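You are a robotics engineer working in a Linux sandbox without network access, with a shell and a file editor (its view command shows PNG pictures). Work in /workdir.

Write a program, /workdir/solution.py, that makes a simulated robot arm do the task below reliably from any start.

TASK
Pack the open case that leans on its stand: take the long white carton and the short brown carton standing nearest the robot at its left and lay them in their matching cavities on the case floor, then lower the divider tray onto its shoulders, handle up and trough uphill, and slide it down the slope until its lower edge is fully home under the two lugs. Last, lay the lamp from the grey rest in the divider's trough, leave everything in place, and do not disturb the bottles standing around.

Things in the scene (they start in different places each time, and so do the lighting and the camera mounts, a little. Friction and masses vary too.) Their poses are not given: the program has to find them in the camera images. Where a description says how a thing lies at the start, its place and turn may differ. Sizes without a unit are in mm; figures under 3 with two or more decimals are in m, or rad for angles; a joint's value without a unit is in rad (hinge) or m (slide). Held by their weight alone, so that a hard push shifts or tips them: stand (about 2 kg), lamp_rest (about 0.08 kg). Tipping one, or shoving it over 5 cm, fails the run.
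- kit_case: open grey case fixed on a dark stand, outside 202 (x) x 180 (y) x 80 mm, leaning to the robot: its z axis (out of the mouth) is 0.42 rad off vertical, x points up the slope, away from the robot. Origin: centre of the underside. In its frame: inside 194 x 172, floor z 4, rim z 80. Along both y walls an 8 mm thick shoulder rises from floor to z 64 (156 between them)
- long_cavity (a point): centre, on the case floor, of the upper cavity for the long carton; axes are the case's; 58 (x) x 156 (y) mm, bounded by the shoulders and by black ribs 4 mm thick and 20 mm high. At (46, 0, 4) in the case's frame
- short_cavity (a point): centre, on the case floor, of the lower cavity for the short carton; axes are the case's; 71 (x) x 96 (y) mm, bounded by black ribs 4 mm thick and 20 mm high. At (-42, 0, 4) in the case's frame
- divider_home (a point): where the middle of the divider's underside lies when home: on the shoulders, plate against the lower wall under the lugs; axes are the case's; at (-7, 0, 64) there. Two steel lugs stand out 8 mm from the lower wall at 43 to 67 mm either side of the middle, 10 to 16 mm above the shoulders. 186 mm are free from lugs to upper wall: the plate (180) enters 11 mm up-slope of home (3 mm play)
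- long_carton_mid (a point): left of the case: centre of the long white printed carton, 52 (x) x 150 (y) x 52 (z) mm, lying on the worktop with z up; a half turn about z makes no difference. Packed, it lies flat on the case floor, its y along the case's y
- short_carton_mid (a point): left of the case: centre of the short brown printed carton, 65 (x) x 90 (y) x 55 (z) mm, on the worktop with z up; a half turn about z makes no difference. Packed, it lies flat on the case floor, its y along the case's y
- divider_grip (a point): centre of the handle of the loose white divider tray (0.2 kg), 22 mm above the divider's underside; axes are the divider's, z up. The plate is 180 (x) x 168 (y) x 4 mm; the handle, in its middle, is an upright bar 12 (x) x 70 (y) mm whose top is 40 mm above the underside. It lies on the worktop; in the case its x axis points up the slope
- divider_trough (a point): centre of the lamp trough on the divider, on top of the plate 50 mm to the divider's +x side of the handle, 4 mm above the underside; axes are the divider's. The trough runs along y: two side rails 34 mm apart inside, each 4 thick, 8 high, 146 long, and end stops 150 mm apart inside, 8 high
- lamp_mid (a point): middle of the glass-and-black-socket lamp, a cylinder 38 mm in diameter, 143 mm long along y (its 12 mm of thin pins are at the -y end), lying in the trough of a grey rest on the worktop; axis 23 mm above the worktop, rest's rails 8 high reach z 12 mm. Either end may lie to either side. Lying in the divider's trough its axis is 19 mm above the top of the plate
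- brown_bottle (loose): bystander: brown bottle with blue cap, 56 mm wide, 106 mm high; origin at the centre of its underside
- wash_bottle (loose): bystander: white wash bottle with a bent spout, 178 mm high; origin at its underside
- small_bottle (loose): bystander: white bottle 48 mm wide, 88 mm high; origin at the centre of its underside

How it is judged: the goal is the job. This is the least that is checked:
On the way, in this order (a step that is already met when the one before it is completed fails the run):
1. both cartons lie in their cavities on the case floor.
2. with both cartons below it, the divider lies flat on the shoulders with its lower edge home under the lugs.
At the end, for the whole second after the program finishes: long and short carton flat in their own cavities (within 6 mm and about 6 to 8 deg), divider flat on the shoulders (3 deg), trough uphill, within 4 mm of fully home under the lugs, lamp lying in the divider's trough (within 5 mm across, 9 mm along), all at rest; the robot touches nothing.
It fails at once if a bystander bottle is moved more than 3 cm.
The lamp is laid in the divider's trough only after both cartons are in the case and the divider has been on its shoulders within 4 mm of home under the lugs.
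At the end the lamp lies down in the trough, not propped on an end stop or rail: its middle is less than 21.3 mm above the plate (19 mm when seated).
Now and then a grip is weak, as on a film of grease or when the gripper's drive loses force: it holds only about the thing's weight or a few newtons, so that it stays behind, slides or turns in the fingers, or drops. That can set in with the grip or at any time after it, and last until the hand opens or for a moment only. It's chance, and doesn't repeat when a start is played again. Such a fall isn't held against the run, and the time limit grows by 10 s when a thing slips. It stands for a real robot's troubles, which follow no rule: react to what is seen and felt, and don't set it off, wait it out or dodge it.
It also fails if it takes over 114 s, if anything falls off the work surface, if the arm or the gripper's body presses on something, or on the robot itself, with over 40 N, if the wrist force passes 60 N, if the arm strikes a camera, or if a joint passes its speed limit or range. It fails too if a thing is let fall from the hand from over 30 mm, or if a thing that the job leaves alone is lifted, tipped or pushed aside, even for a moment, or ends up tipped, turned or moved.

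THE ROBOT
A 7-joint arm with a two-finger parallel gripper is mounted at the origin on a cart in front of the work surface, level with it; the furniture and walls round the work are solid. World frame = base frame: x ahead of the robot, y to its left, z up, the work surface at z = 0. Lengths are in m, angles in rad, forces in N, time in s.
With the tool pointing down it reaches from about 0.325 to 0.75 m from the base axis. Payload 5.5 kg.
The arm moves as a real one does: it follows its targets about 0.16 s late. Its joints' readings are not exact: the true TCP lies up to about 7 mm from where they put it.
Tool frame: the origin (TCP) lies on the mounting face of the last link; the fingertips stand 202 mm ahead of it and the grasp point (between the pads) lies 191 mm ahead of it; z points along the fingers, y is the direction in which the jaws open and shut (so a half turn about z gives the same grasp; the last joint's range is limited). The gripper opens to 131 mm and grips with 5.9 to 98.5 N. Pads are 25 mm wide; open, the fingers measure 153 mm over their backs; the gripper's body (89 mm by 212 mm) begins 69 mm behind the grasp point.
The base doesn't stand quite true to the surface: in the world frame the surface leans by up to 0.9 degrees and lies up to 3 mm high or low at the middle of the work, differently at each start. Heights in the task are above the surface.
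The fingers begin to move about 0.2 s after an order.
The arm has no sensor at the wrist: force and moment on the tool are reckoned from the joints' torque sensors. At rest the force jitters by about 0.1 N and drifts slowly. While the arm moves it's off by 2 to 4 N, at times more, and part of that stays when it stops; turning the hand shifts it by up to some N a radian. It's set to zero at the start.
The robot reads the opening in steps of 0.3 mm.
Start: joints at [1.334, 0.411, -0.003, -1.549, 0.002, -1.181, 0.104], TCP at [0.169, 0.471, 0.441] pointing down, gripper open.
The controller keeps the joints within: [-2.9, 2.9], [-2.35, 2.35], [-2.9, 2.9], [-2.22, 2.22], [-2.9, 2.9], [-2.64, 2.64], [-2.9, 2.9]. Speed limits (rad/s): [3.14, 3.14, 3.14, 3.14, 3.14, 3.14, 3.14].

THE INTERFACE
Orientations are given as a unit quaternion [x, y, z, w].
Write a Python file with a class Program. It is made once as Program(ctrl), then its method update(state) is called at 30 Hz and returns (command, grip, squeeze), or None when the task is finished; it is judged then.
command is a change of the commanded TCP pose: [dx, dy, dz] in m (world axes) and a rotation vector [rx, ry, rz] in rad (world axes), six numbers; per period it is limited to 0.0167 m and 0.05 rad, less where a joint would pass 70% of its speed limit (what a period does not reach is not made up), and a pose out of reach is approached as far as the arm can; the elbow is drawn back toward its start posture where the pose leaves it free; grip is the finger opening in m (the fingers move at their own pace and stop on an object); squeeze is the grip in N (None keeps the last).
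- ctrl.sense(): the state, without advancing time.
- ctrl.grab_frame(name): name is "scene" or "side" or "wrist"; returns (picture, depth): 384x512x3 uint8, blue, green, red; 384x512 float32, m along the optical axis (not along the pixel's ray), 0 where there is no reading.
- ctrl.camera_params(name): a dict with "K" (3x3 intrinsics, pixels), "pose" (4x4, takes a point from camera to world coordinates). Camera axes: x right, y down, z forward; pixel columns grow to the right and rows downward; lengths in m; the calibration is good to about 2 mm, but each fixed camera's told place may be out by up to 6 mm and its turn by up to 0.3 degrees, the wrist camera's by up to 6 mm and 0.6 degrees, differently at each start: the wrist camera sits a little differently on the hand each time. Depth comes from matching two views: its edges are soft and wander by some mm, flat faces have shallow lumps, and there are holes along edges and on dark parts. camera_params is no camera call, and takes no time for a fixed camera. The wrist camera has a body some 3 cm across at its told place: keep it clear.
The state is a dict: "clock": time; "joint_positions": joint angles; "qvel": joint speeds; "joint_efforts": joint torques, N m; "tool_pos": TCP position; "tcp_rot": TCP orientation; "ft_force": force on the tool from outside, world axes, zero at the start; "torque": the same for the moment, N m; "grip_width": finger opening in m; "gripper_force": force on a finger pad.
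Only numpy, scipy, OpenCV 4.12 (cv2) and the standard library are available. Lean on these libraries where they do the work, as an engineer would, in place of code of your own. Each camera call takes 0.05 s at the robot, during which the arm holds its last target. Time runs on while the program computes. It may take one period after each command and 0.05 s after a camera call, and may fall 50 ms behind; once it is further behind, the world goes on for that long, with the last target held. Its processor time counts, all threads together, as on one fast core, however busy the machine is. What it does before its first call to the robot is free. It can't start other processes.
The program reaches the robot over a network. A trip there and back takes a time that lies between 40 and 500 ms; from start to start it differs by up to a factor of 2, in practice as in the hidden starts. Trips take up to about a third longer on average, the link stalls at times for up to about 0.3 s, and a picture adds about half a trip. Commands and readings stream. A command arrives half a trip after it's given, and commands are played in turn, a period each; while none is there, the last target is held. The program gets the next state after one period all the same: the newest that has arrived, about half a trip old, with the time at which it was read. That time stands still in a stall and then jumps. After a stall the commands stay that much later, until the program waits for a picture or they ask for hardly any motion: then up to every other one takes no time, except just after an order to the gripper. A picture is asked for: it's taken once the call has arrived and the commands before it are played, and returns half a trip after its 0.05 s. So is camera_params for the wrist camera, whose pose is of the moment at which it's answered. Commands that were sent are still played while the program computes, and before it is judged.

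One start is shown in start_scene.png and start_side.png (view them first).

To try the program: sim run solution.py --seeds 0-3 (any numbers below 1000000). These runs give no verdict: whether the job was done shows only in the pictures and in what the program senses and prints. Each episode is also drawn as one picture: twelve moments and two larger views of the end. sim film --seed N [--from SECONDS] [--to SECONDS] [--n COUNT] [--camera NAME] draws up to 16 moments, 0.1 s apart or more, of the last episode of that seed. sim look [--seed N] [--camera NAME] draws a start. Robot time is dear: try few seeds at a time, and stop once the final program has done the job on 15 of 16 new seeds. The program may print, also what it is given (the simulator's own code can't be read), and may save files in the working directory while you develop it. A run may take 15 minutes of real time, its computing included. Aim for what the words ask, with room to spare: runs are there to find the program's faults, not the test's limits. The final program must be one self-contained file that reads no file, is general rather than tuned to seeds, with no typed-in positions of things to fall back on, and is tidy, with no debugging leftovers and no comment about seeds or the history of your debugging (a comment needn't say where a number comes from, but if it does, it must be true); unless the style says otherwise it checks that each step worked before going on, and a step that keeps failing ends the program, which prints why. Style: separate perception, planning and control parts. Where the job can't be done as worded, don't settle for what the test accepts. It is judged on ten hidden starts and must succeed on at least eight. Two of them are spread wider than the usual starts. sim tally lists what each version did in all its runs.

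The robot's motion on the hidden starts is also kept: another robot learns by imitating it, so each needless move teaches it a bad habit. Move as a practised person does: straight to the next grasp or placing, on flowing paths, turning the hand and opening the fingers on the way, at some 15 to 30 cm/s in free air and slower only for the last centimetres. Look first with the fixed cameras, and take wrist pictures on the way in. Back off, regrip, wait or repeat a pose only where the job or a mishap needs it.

View /workdir/start_scene.png

View /workdir/start_side.png

```bash
cd /workdir; ls -la; sim --help; sim run --help; sim look --help; sim film --help; nproc; python3 -V
```

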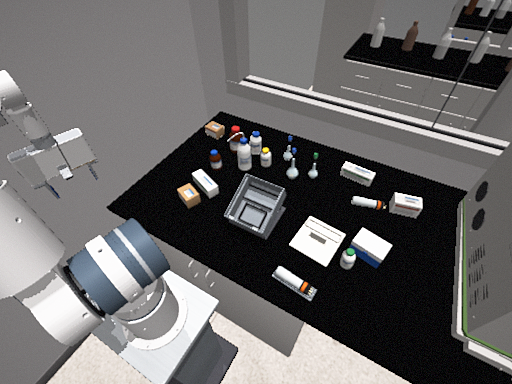

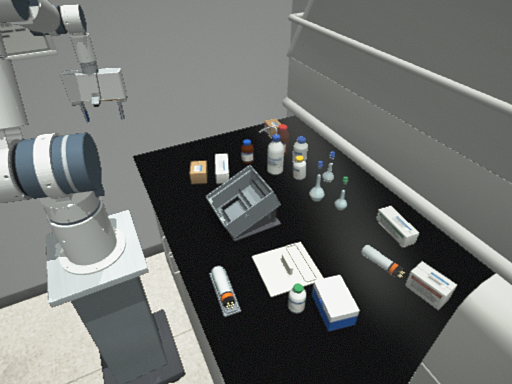

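```text
total 688
drwxr-xr-x  3 agent agent   4096 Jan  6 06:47 .
drwxr-xr-x 23 root  root    4096 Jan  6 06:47 ..
drwxr-xr-x  2 agent agent   4096 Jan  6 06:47 pics
-rw-r--r--  1 agent agent 368985 Jan  1  1970 start_scene.png
-rw-r--r--  1 agent agent 316824 Jan  1  1970 start_side.png
usage: sim [-h] {run,look,film,tally} ...

positional arguments:
  {run,look,film,tally}

options:
  -h, --help            show this help message and exit
usage: sim run [-h] [--seeds SEEDS] [--film] program

positional arguments:
  program

options:
  -h, --help     show this help message and exit
  --seeds SEEDS
  --film
usage: sim look [-h] [--seed SEED] [--camera CAMERA]

options:
  -h, --help       show this help message and exit
  --seed SEED
  --camera CAMERA
usage: sim film [-h] [--seed SEED] [--from START] [--to STOP] [--n N]
                [--camera CAMERA]

options:
  -h, --help       show this help message and exit
  --seed SEED
  --from START
  --to STOP
  --n N
  --camera CAMERA
4
Python 3.13.15
```

```bash
cd /workdir; mkdir -p dev data; cat > dev/grab.py <<'E'
import numpy as np, pickle, time, os
class Program:
    def __init__(s, ctrl):
        s.c=ctrl; d={}
        st=ctrl.sense(); print(st)
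        for n in ['scene','side','wrist']:
            im,dp=ctrl.grab_frame(n); p=ctrl.camera_params(n)
            d[n]=(im,dp,p); print(n,p, ctrl.sense()['clock'])
        d['st']=st
        k=0
        while os.path.exists(f'/workdir/data/s{k}.pkl'): k+=1
        pickle.dump(d,open(f'/workdir/data/s{k}.pkl','wb'))
        print('saved',k, os.getcwd())
    def update(s,st): return None
E
time sim run dev/grab.py --seeds 0-0; ls data pics; sim tally
```

```text
seed 0: ran (2.23 s)
  peaks (forces smoothed over 0.04 s; joint_speed as a share of its limit): {'wrist_N': 0.62, 'joint_speed': 0.0}
  printed:
    {'clock': 0.0, 'joint_positions': array([ 1.3336472 ,  0.41837579, -0.00197789, -1.5559281 ,  0.00280561,
           -1.18104504,  0.10391079]), 'qvel': array([-3.35150914e-03,  2.98907664e-04, -2.50835829e-03, -3.17846470e-04,
            8.31145071e-05,  1.91842378e-03,  8.08981640e-05]), 'joint_efforts': array([-1.77633913e-01, -5.79959461e+01, -5.17029030e+00,  2.16916618e+01,
           -1.90072691e+00, -2.21852854e-01,  6.12380856e-03]), 'tool_pos': array([0.16783543, 0.46940476, 0.43476379]), 'tcp_rot': array([ 0.81766444,  0.57565335, -0.00576699,  0.00385197]), 'ft_force': array([0., 0., 0.]), 'torque': array([-0.00163569, -0.00105802, -0.00246033]), 'gripper_force': 0.0, 'grip_width': 0.13106399999999999}
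    scene {'K': array([[275.21322624,   0.        , 254.86948751],
           [  0.        , 275.21322624, 191.84188917],
           [  0.        ,   0.        ,   1.        ]]), 'pose': array([[ 0.47515706, -0.66514751,  0.5760248 , -0.1005018 ],
           [-0.87935409, -0.33588651,  0.33751538, -0.48809476],
           [-0.03101855, -0.66690258, -0.74449903,  0.96884781],
           [ 0.        ,  0.        ,  0.        ,  1.        ]])} 0.2
    side {'K': array([[354.09806745,   0.        , 254.19475476],
           [  0.        , 354.09806745, 189.67326884],
           [  0.        ,   0.        ,   1.        ]]), 'pose': array([[ 0.87934747, -0.30698815,  0.36401414,  0.11163983],
           [-0.47558515, -0.52797675,  0.70360452, -1.0082838 ],
           [-0.02380725, -0.79183257, -0.61027403,  0.89297244],
           [ 0.        ,  0.        ,  0.        ,  1.        ]])} 0.4583
    wrist {'K': array([[272.22435675,   0.        , 258.53331465],
           [  0.        , 272.22435675, 188.45822842],
           [  0.        ,   0.        ,   1.        ]]), 'pose': array([[ 9.40822672e-01, -3.27930976e-01, -8.55217780e-02,
             1.84531464e-01],
           [-3.38899063e-01, -9.10635853e-01, -2.36410168e-01,
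             5.38819658e-01],
           [-3.52980087e-04,  2.51403297e-01, -9.67882357e-01,
             4.14347485e-01],
           [ 0.00000000e+00,  0.00000000e+00,  0.00000000e+00,
             1.00000000e+00]])} 0.8667
    saved 0 /workdir
1 run
data:
s0.pkl

pics:
version 1, dev/grab.py: 1 runs, on seeds 0; peak wrist force 1 N, highest fall 0 mm, largest shift of a thing to be left alone 0 mm
The program as it stands hasn't run.

real	0m10.181s
user	0m0.022s
sys	0m0.017s
```

```bash
cd /workdir; sed -i 's/; print(st)//; s/; print(n,p, ctrl.sense()\[.clock.\])/; print(n, ctrl.sense()["clock"])/' dev/grab.py; sim run dev/grab.py --seeds 1-11 | grep -E 'seed|saved|wrist '; sim look --seed 1; ls pics
cat > dev/view.py <<'E'
import pickle,cv2,numpy as np,sys
def ortho(d,names,res=0.002):
    x0,x1,y0,y1=0.2,1.05,-0.65,0.65
    H,W=int((x1-x0)/res),int((y1-y0)/res)
    img=np.zeros((H,W,3),np.uint8)+60; 
    Ps=[];Cs=[]
    for n in names:
        im,dp,p=d[n]; K=p['K'];T=p['pose']
        im=cv2.resize(im,None,fx=3,fy=3,interpolation=cv2.INTER_NEAREST);dp=cv2.resize(dp,None,fx=3,fy=3,interpolation=cv2.INTER_NEAREST)
        v,u=np.mgrid[:dp.shape[0],:dp.shape[1]]; u=(u-1)/3;v=(v-1)/3
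        P=np.stack([(u-K[0,2])/K[0,0]*dp,(v-K[1,2])/K[1,1]*dp,dp],-1)[dp>0]@T[:3,:3].T+T[:3,3]
        Ps.append(P);Cs.append(im[dp>0])
    P=np.concatenate(Ps);C=np.concatenate(Cs)
    m=(P[:,0]>x0)&(P[:,0]<x1-res)&(P[:,1]>y0+res)&(P[:,1]<y1)&(P[:,2]<0.3)&(P[:,2]>-0.03)
    P=P[m];C=C[m];o=np.argsort(P[:,2]);P=P[o];C=C[o]
    r=((x1-P[:,0])/res).astype(int).clip(0,H-1);c=((y1-P[:,1])/res).astype(int).clip(0,W-1)
    img[r,c]=C
    hm=np.zeros((H,W),np.uint8);hm[r,c]=np.clip(P[:,2]*1500+30,1,255)
    return img,cv2.applyColorMap(hm,cv2.COLORMAP_JET)
if __name__=='__main__':
    ims=[]
    for k in range(12):
        d=pickle.load(open(f'data/s{k}.pkl','rb'))
        a,b=ortho(d,['scene','side']); cv2.putText(a,str(k),(5,25),0,1,(0,255,255),2); ims.append(a)
    cv2.imwrite('pics/all.png',np.vstack([np.hstack(ims[i*3:i*3+3]) for i in range(4)]))
    d=pickle.load(open('data/s0.pkl','rb'))
    rows=[]
    for n in ['scene','side','wrist']:
        im,dp,p=d[n]
        dv=cv2.applyColorMap(np.clip(dp/2*255,0,255).astype(np.uint8),cv2.COLORMAP_JET);dv[dp==0]=0
        rows.append(np.hstack([im,dv]))
    cv2.imwrite('pics/raw.png',cv2.resize(np.vstack(rows),None,fx=1.5,fy=1.5))
    cv2.imwrite('pics/o0.png',np.vstack([np.hstack(ortho(d,[n],0.0014)) for n in ['scene','side']]))
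E
python3 dev/view.py
```

View /workdir/pics/all.png

View /workdir/pics/raw.png

View /workdir/pics/o0.png

```text
seed 1: ran (2.33 s)
    wrist 0.95
    saved 1 /workdir
seed 2: ran (2.78 s)
    wrist 1.3667
    saved 3 /workdir
seed 3: ran (2.61 s)
    wrist 1.2083
    saved 2 /workdir
seed 4: ran (2.78 s)
    wrist 1.3583
    saved 4 /workdir
seed 5: ran (2.28 s)
    wrist 0.9
    saved 6 /workdir
seed 6: ran (2.21 s)
    wrist 0.8417
    saved 5 /workdir
seed 7: ran (2.39 s)
    wrist 1.0167
    saved 8 /workdir
seed 8: ran (2.39 s)
    wrist 1.0083
    saved 7 /workdir
seed 9: ran (2.58 s)
    wrist 1.175
    saved 10 /workdir
seed 10: ran (2.43 s)
    wrist 1.05
    saved 11 /workdir
seed 11: ran (2.44 s)
    wrist 1.05
    saved 9 /workdir
picture: /workdir/pics/look_1.png
look_1.png
```

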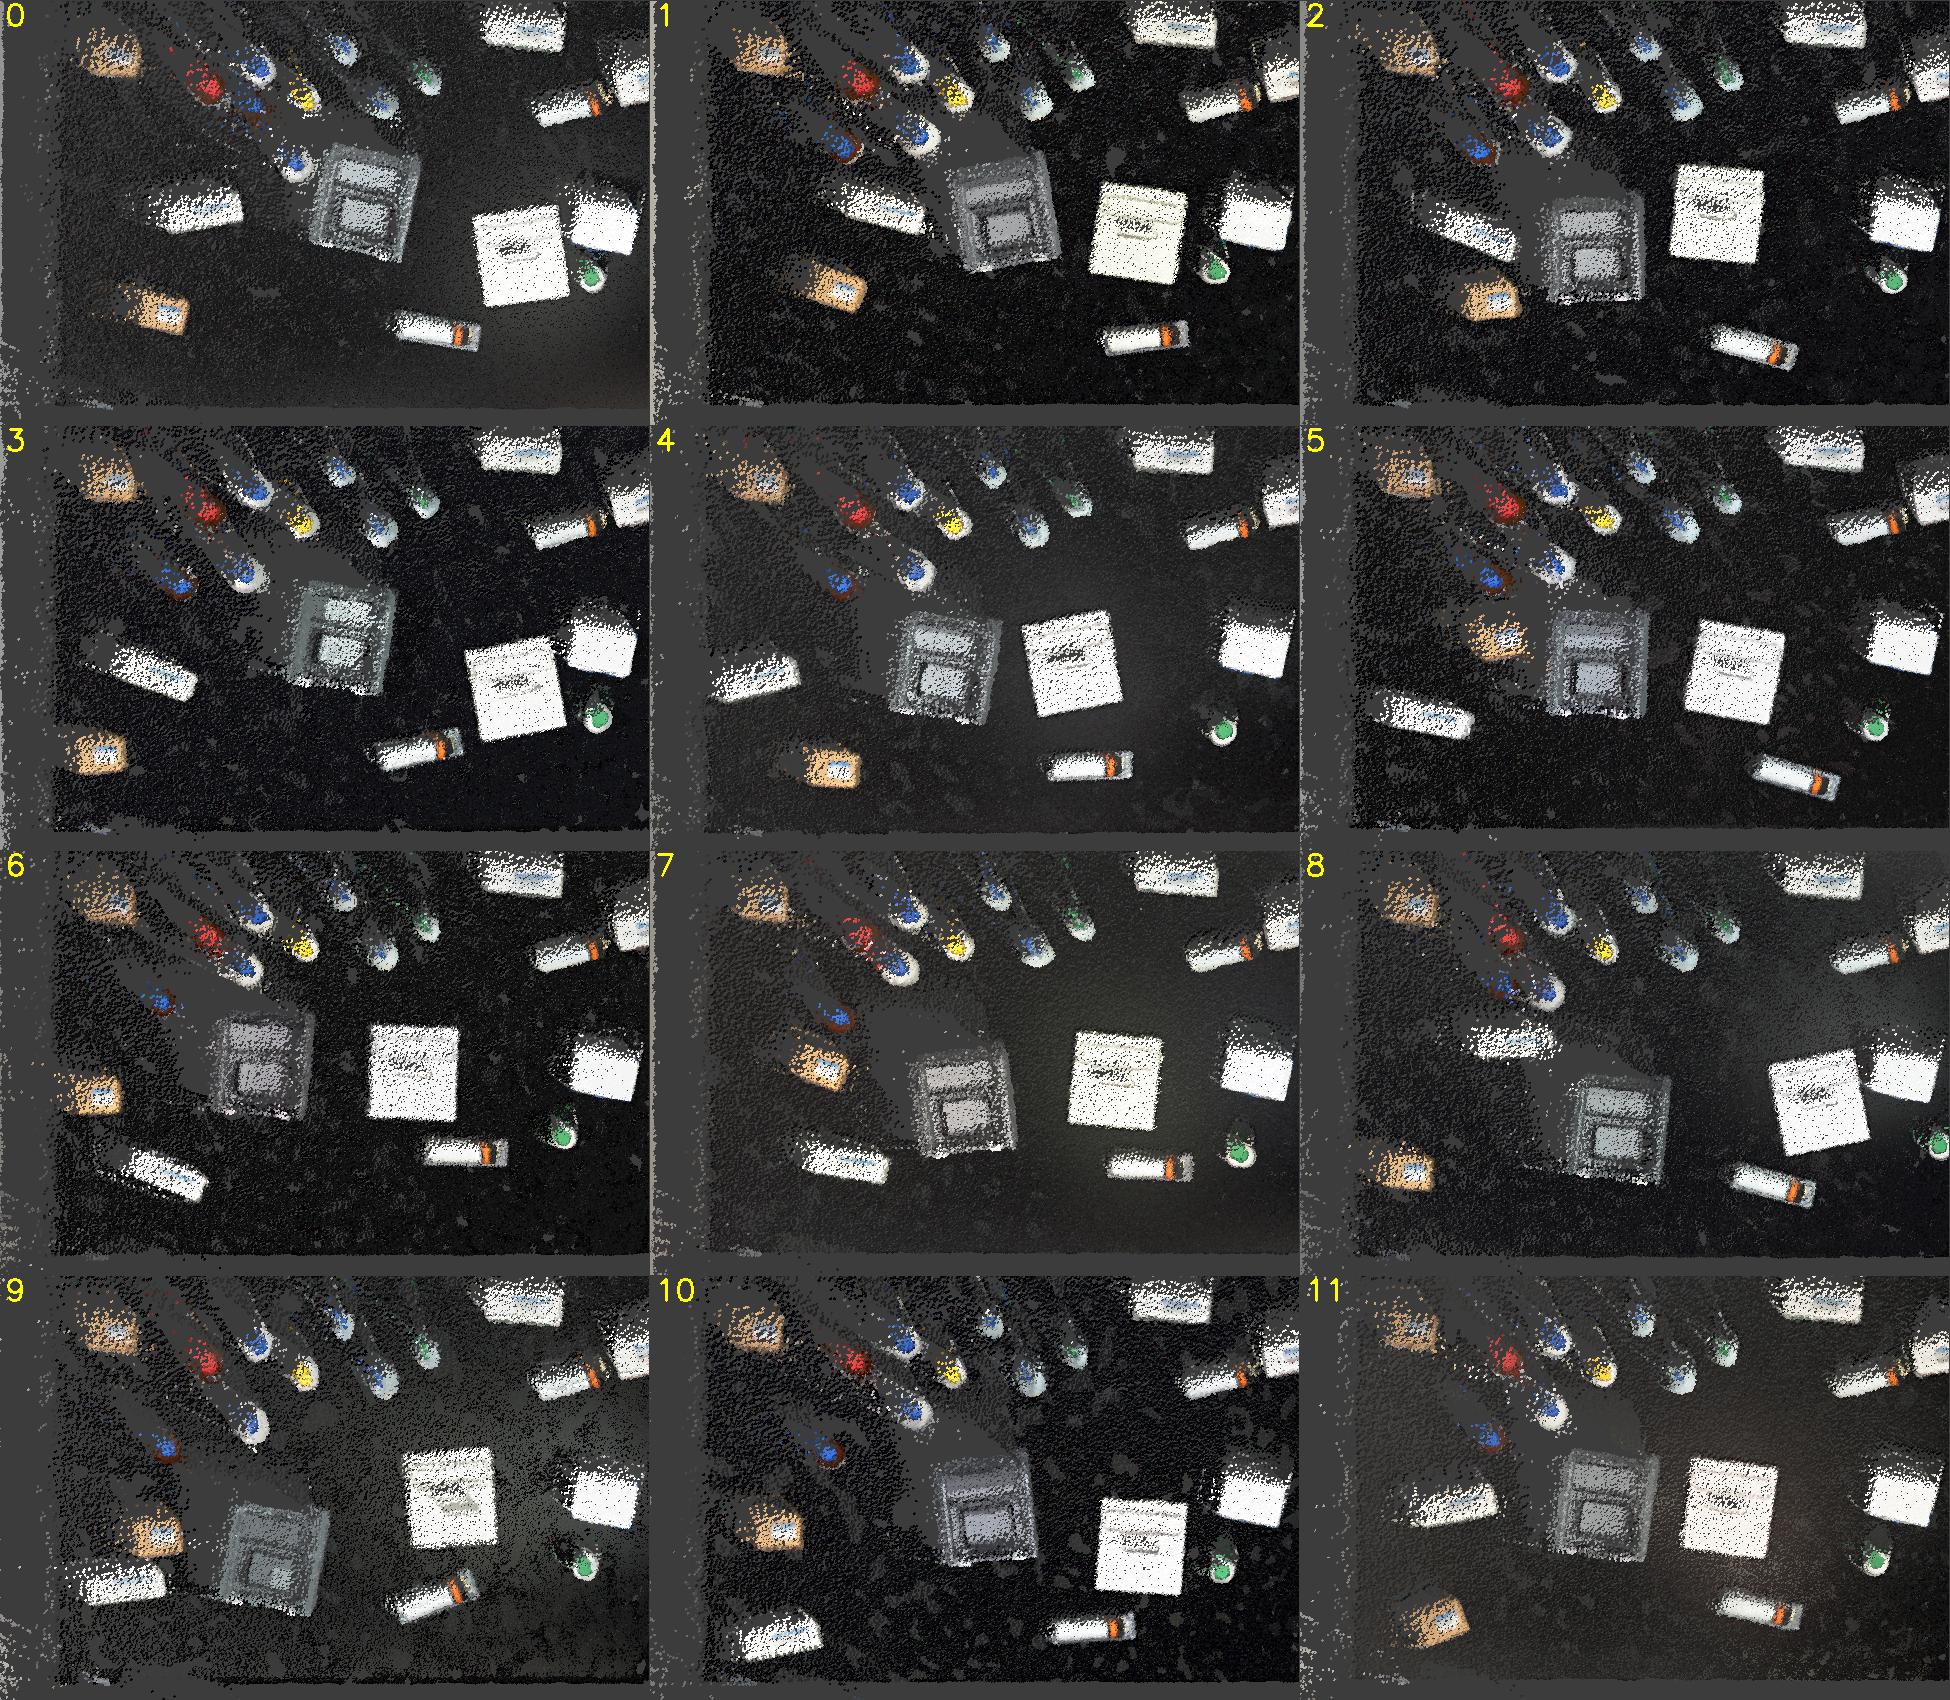

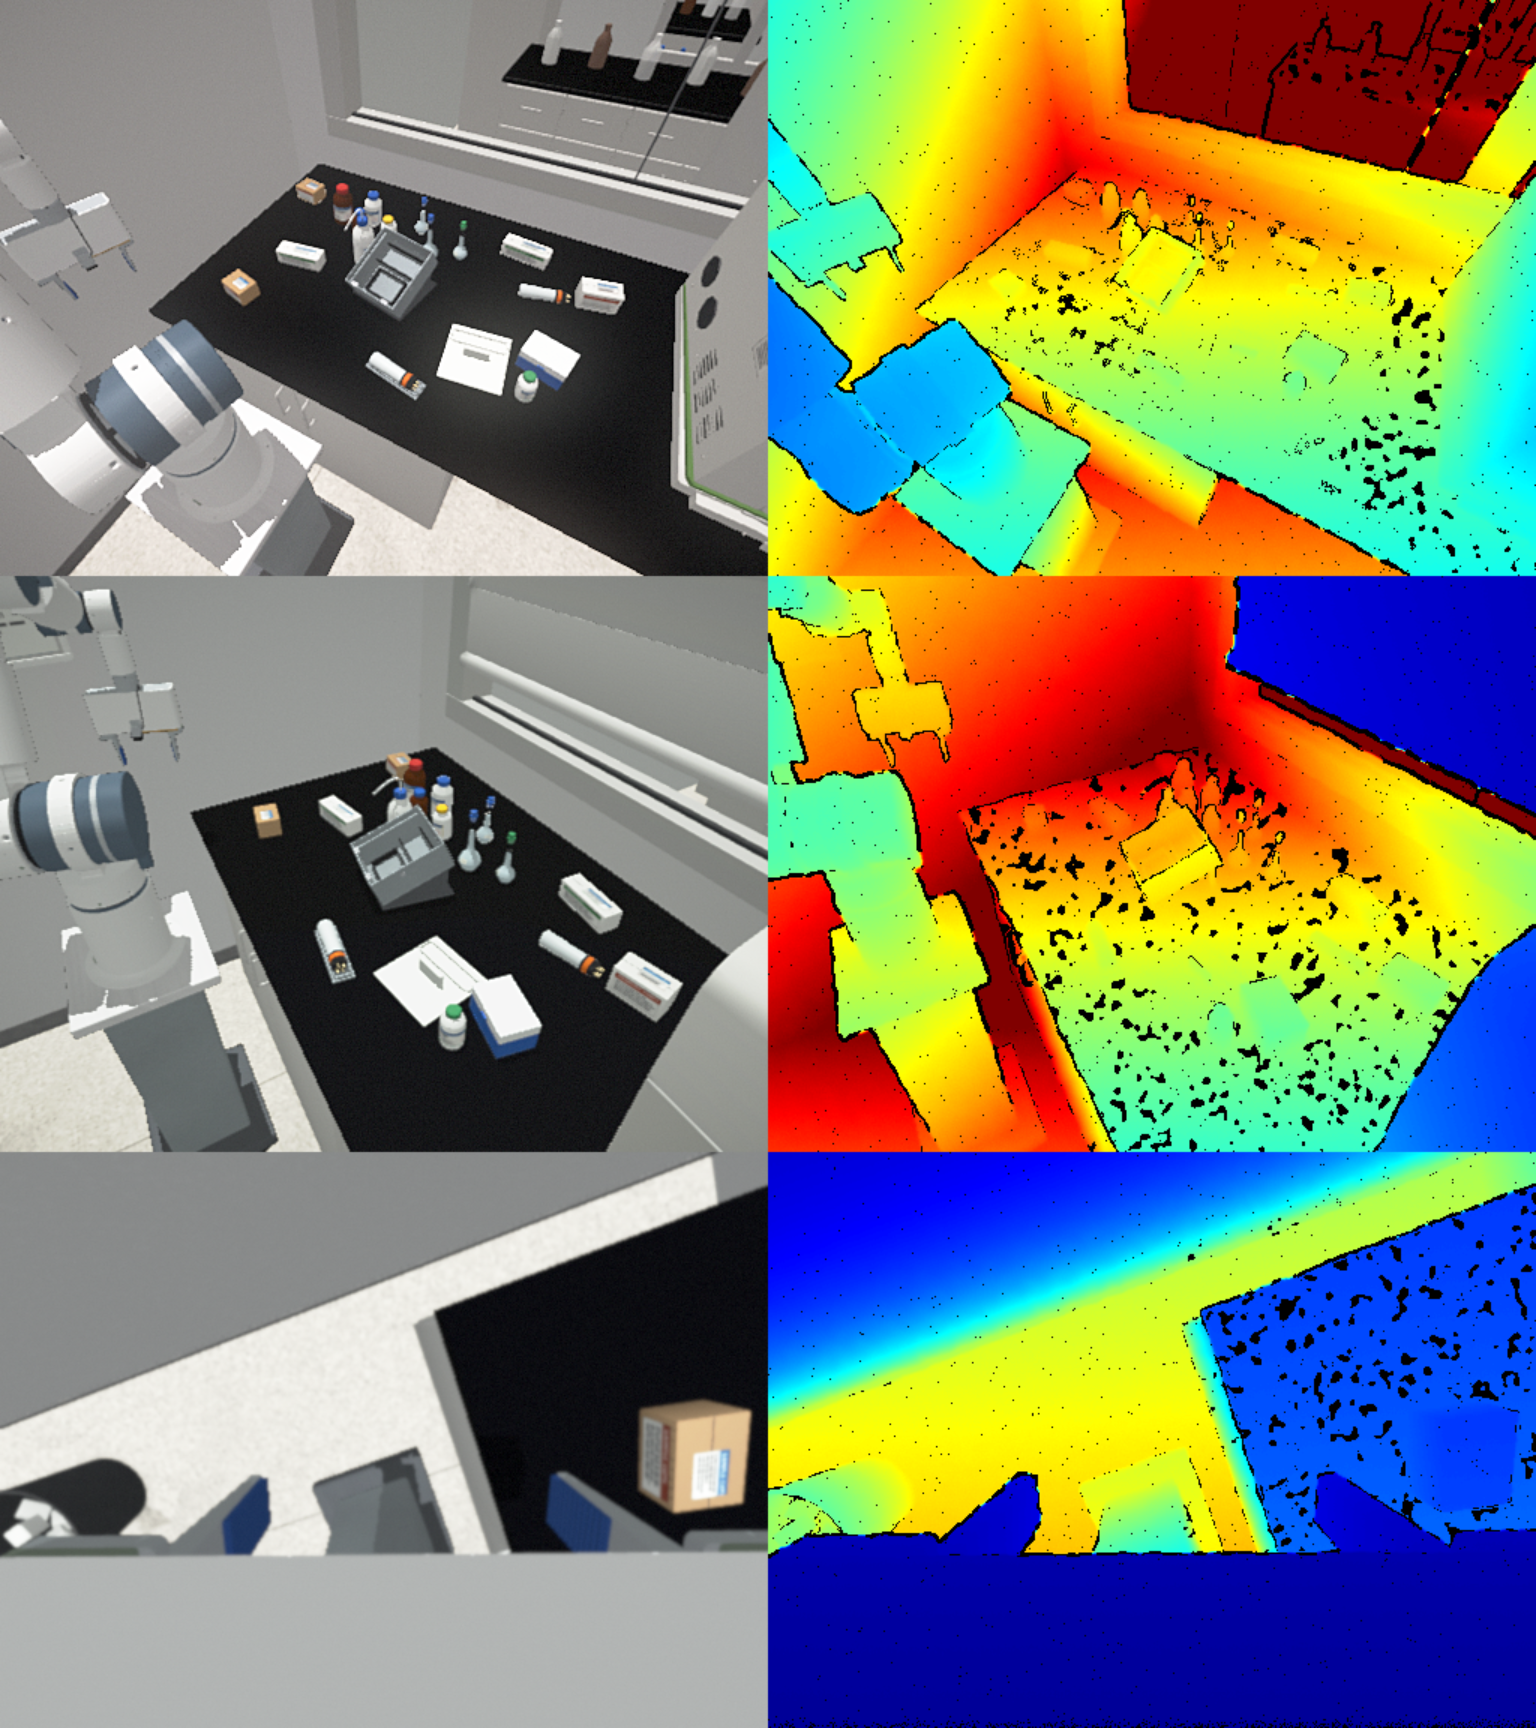

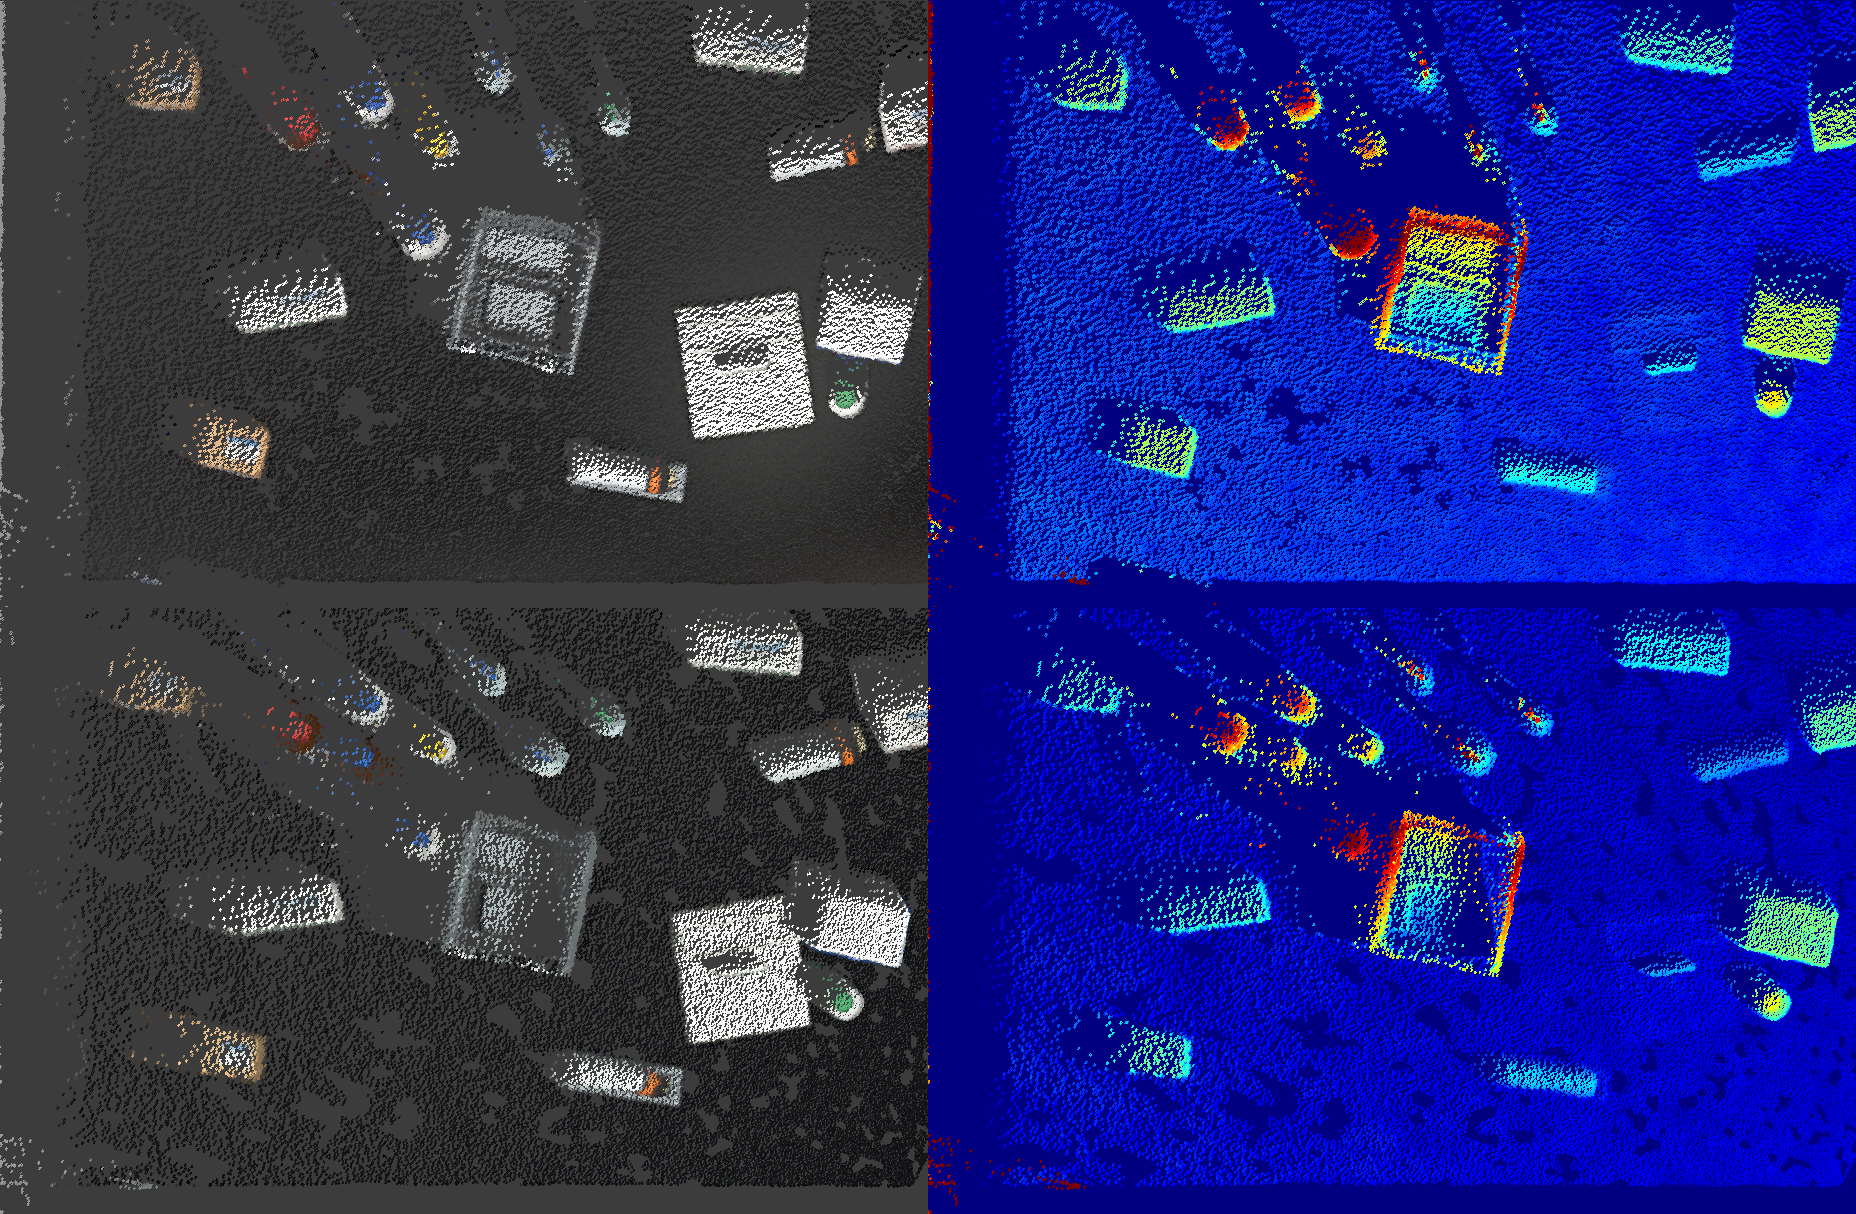

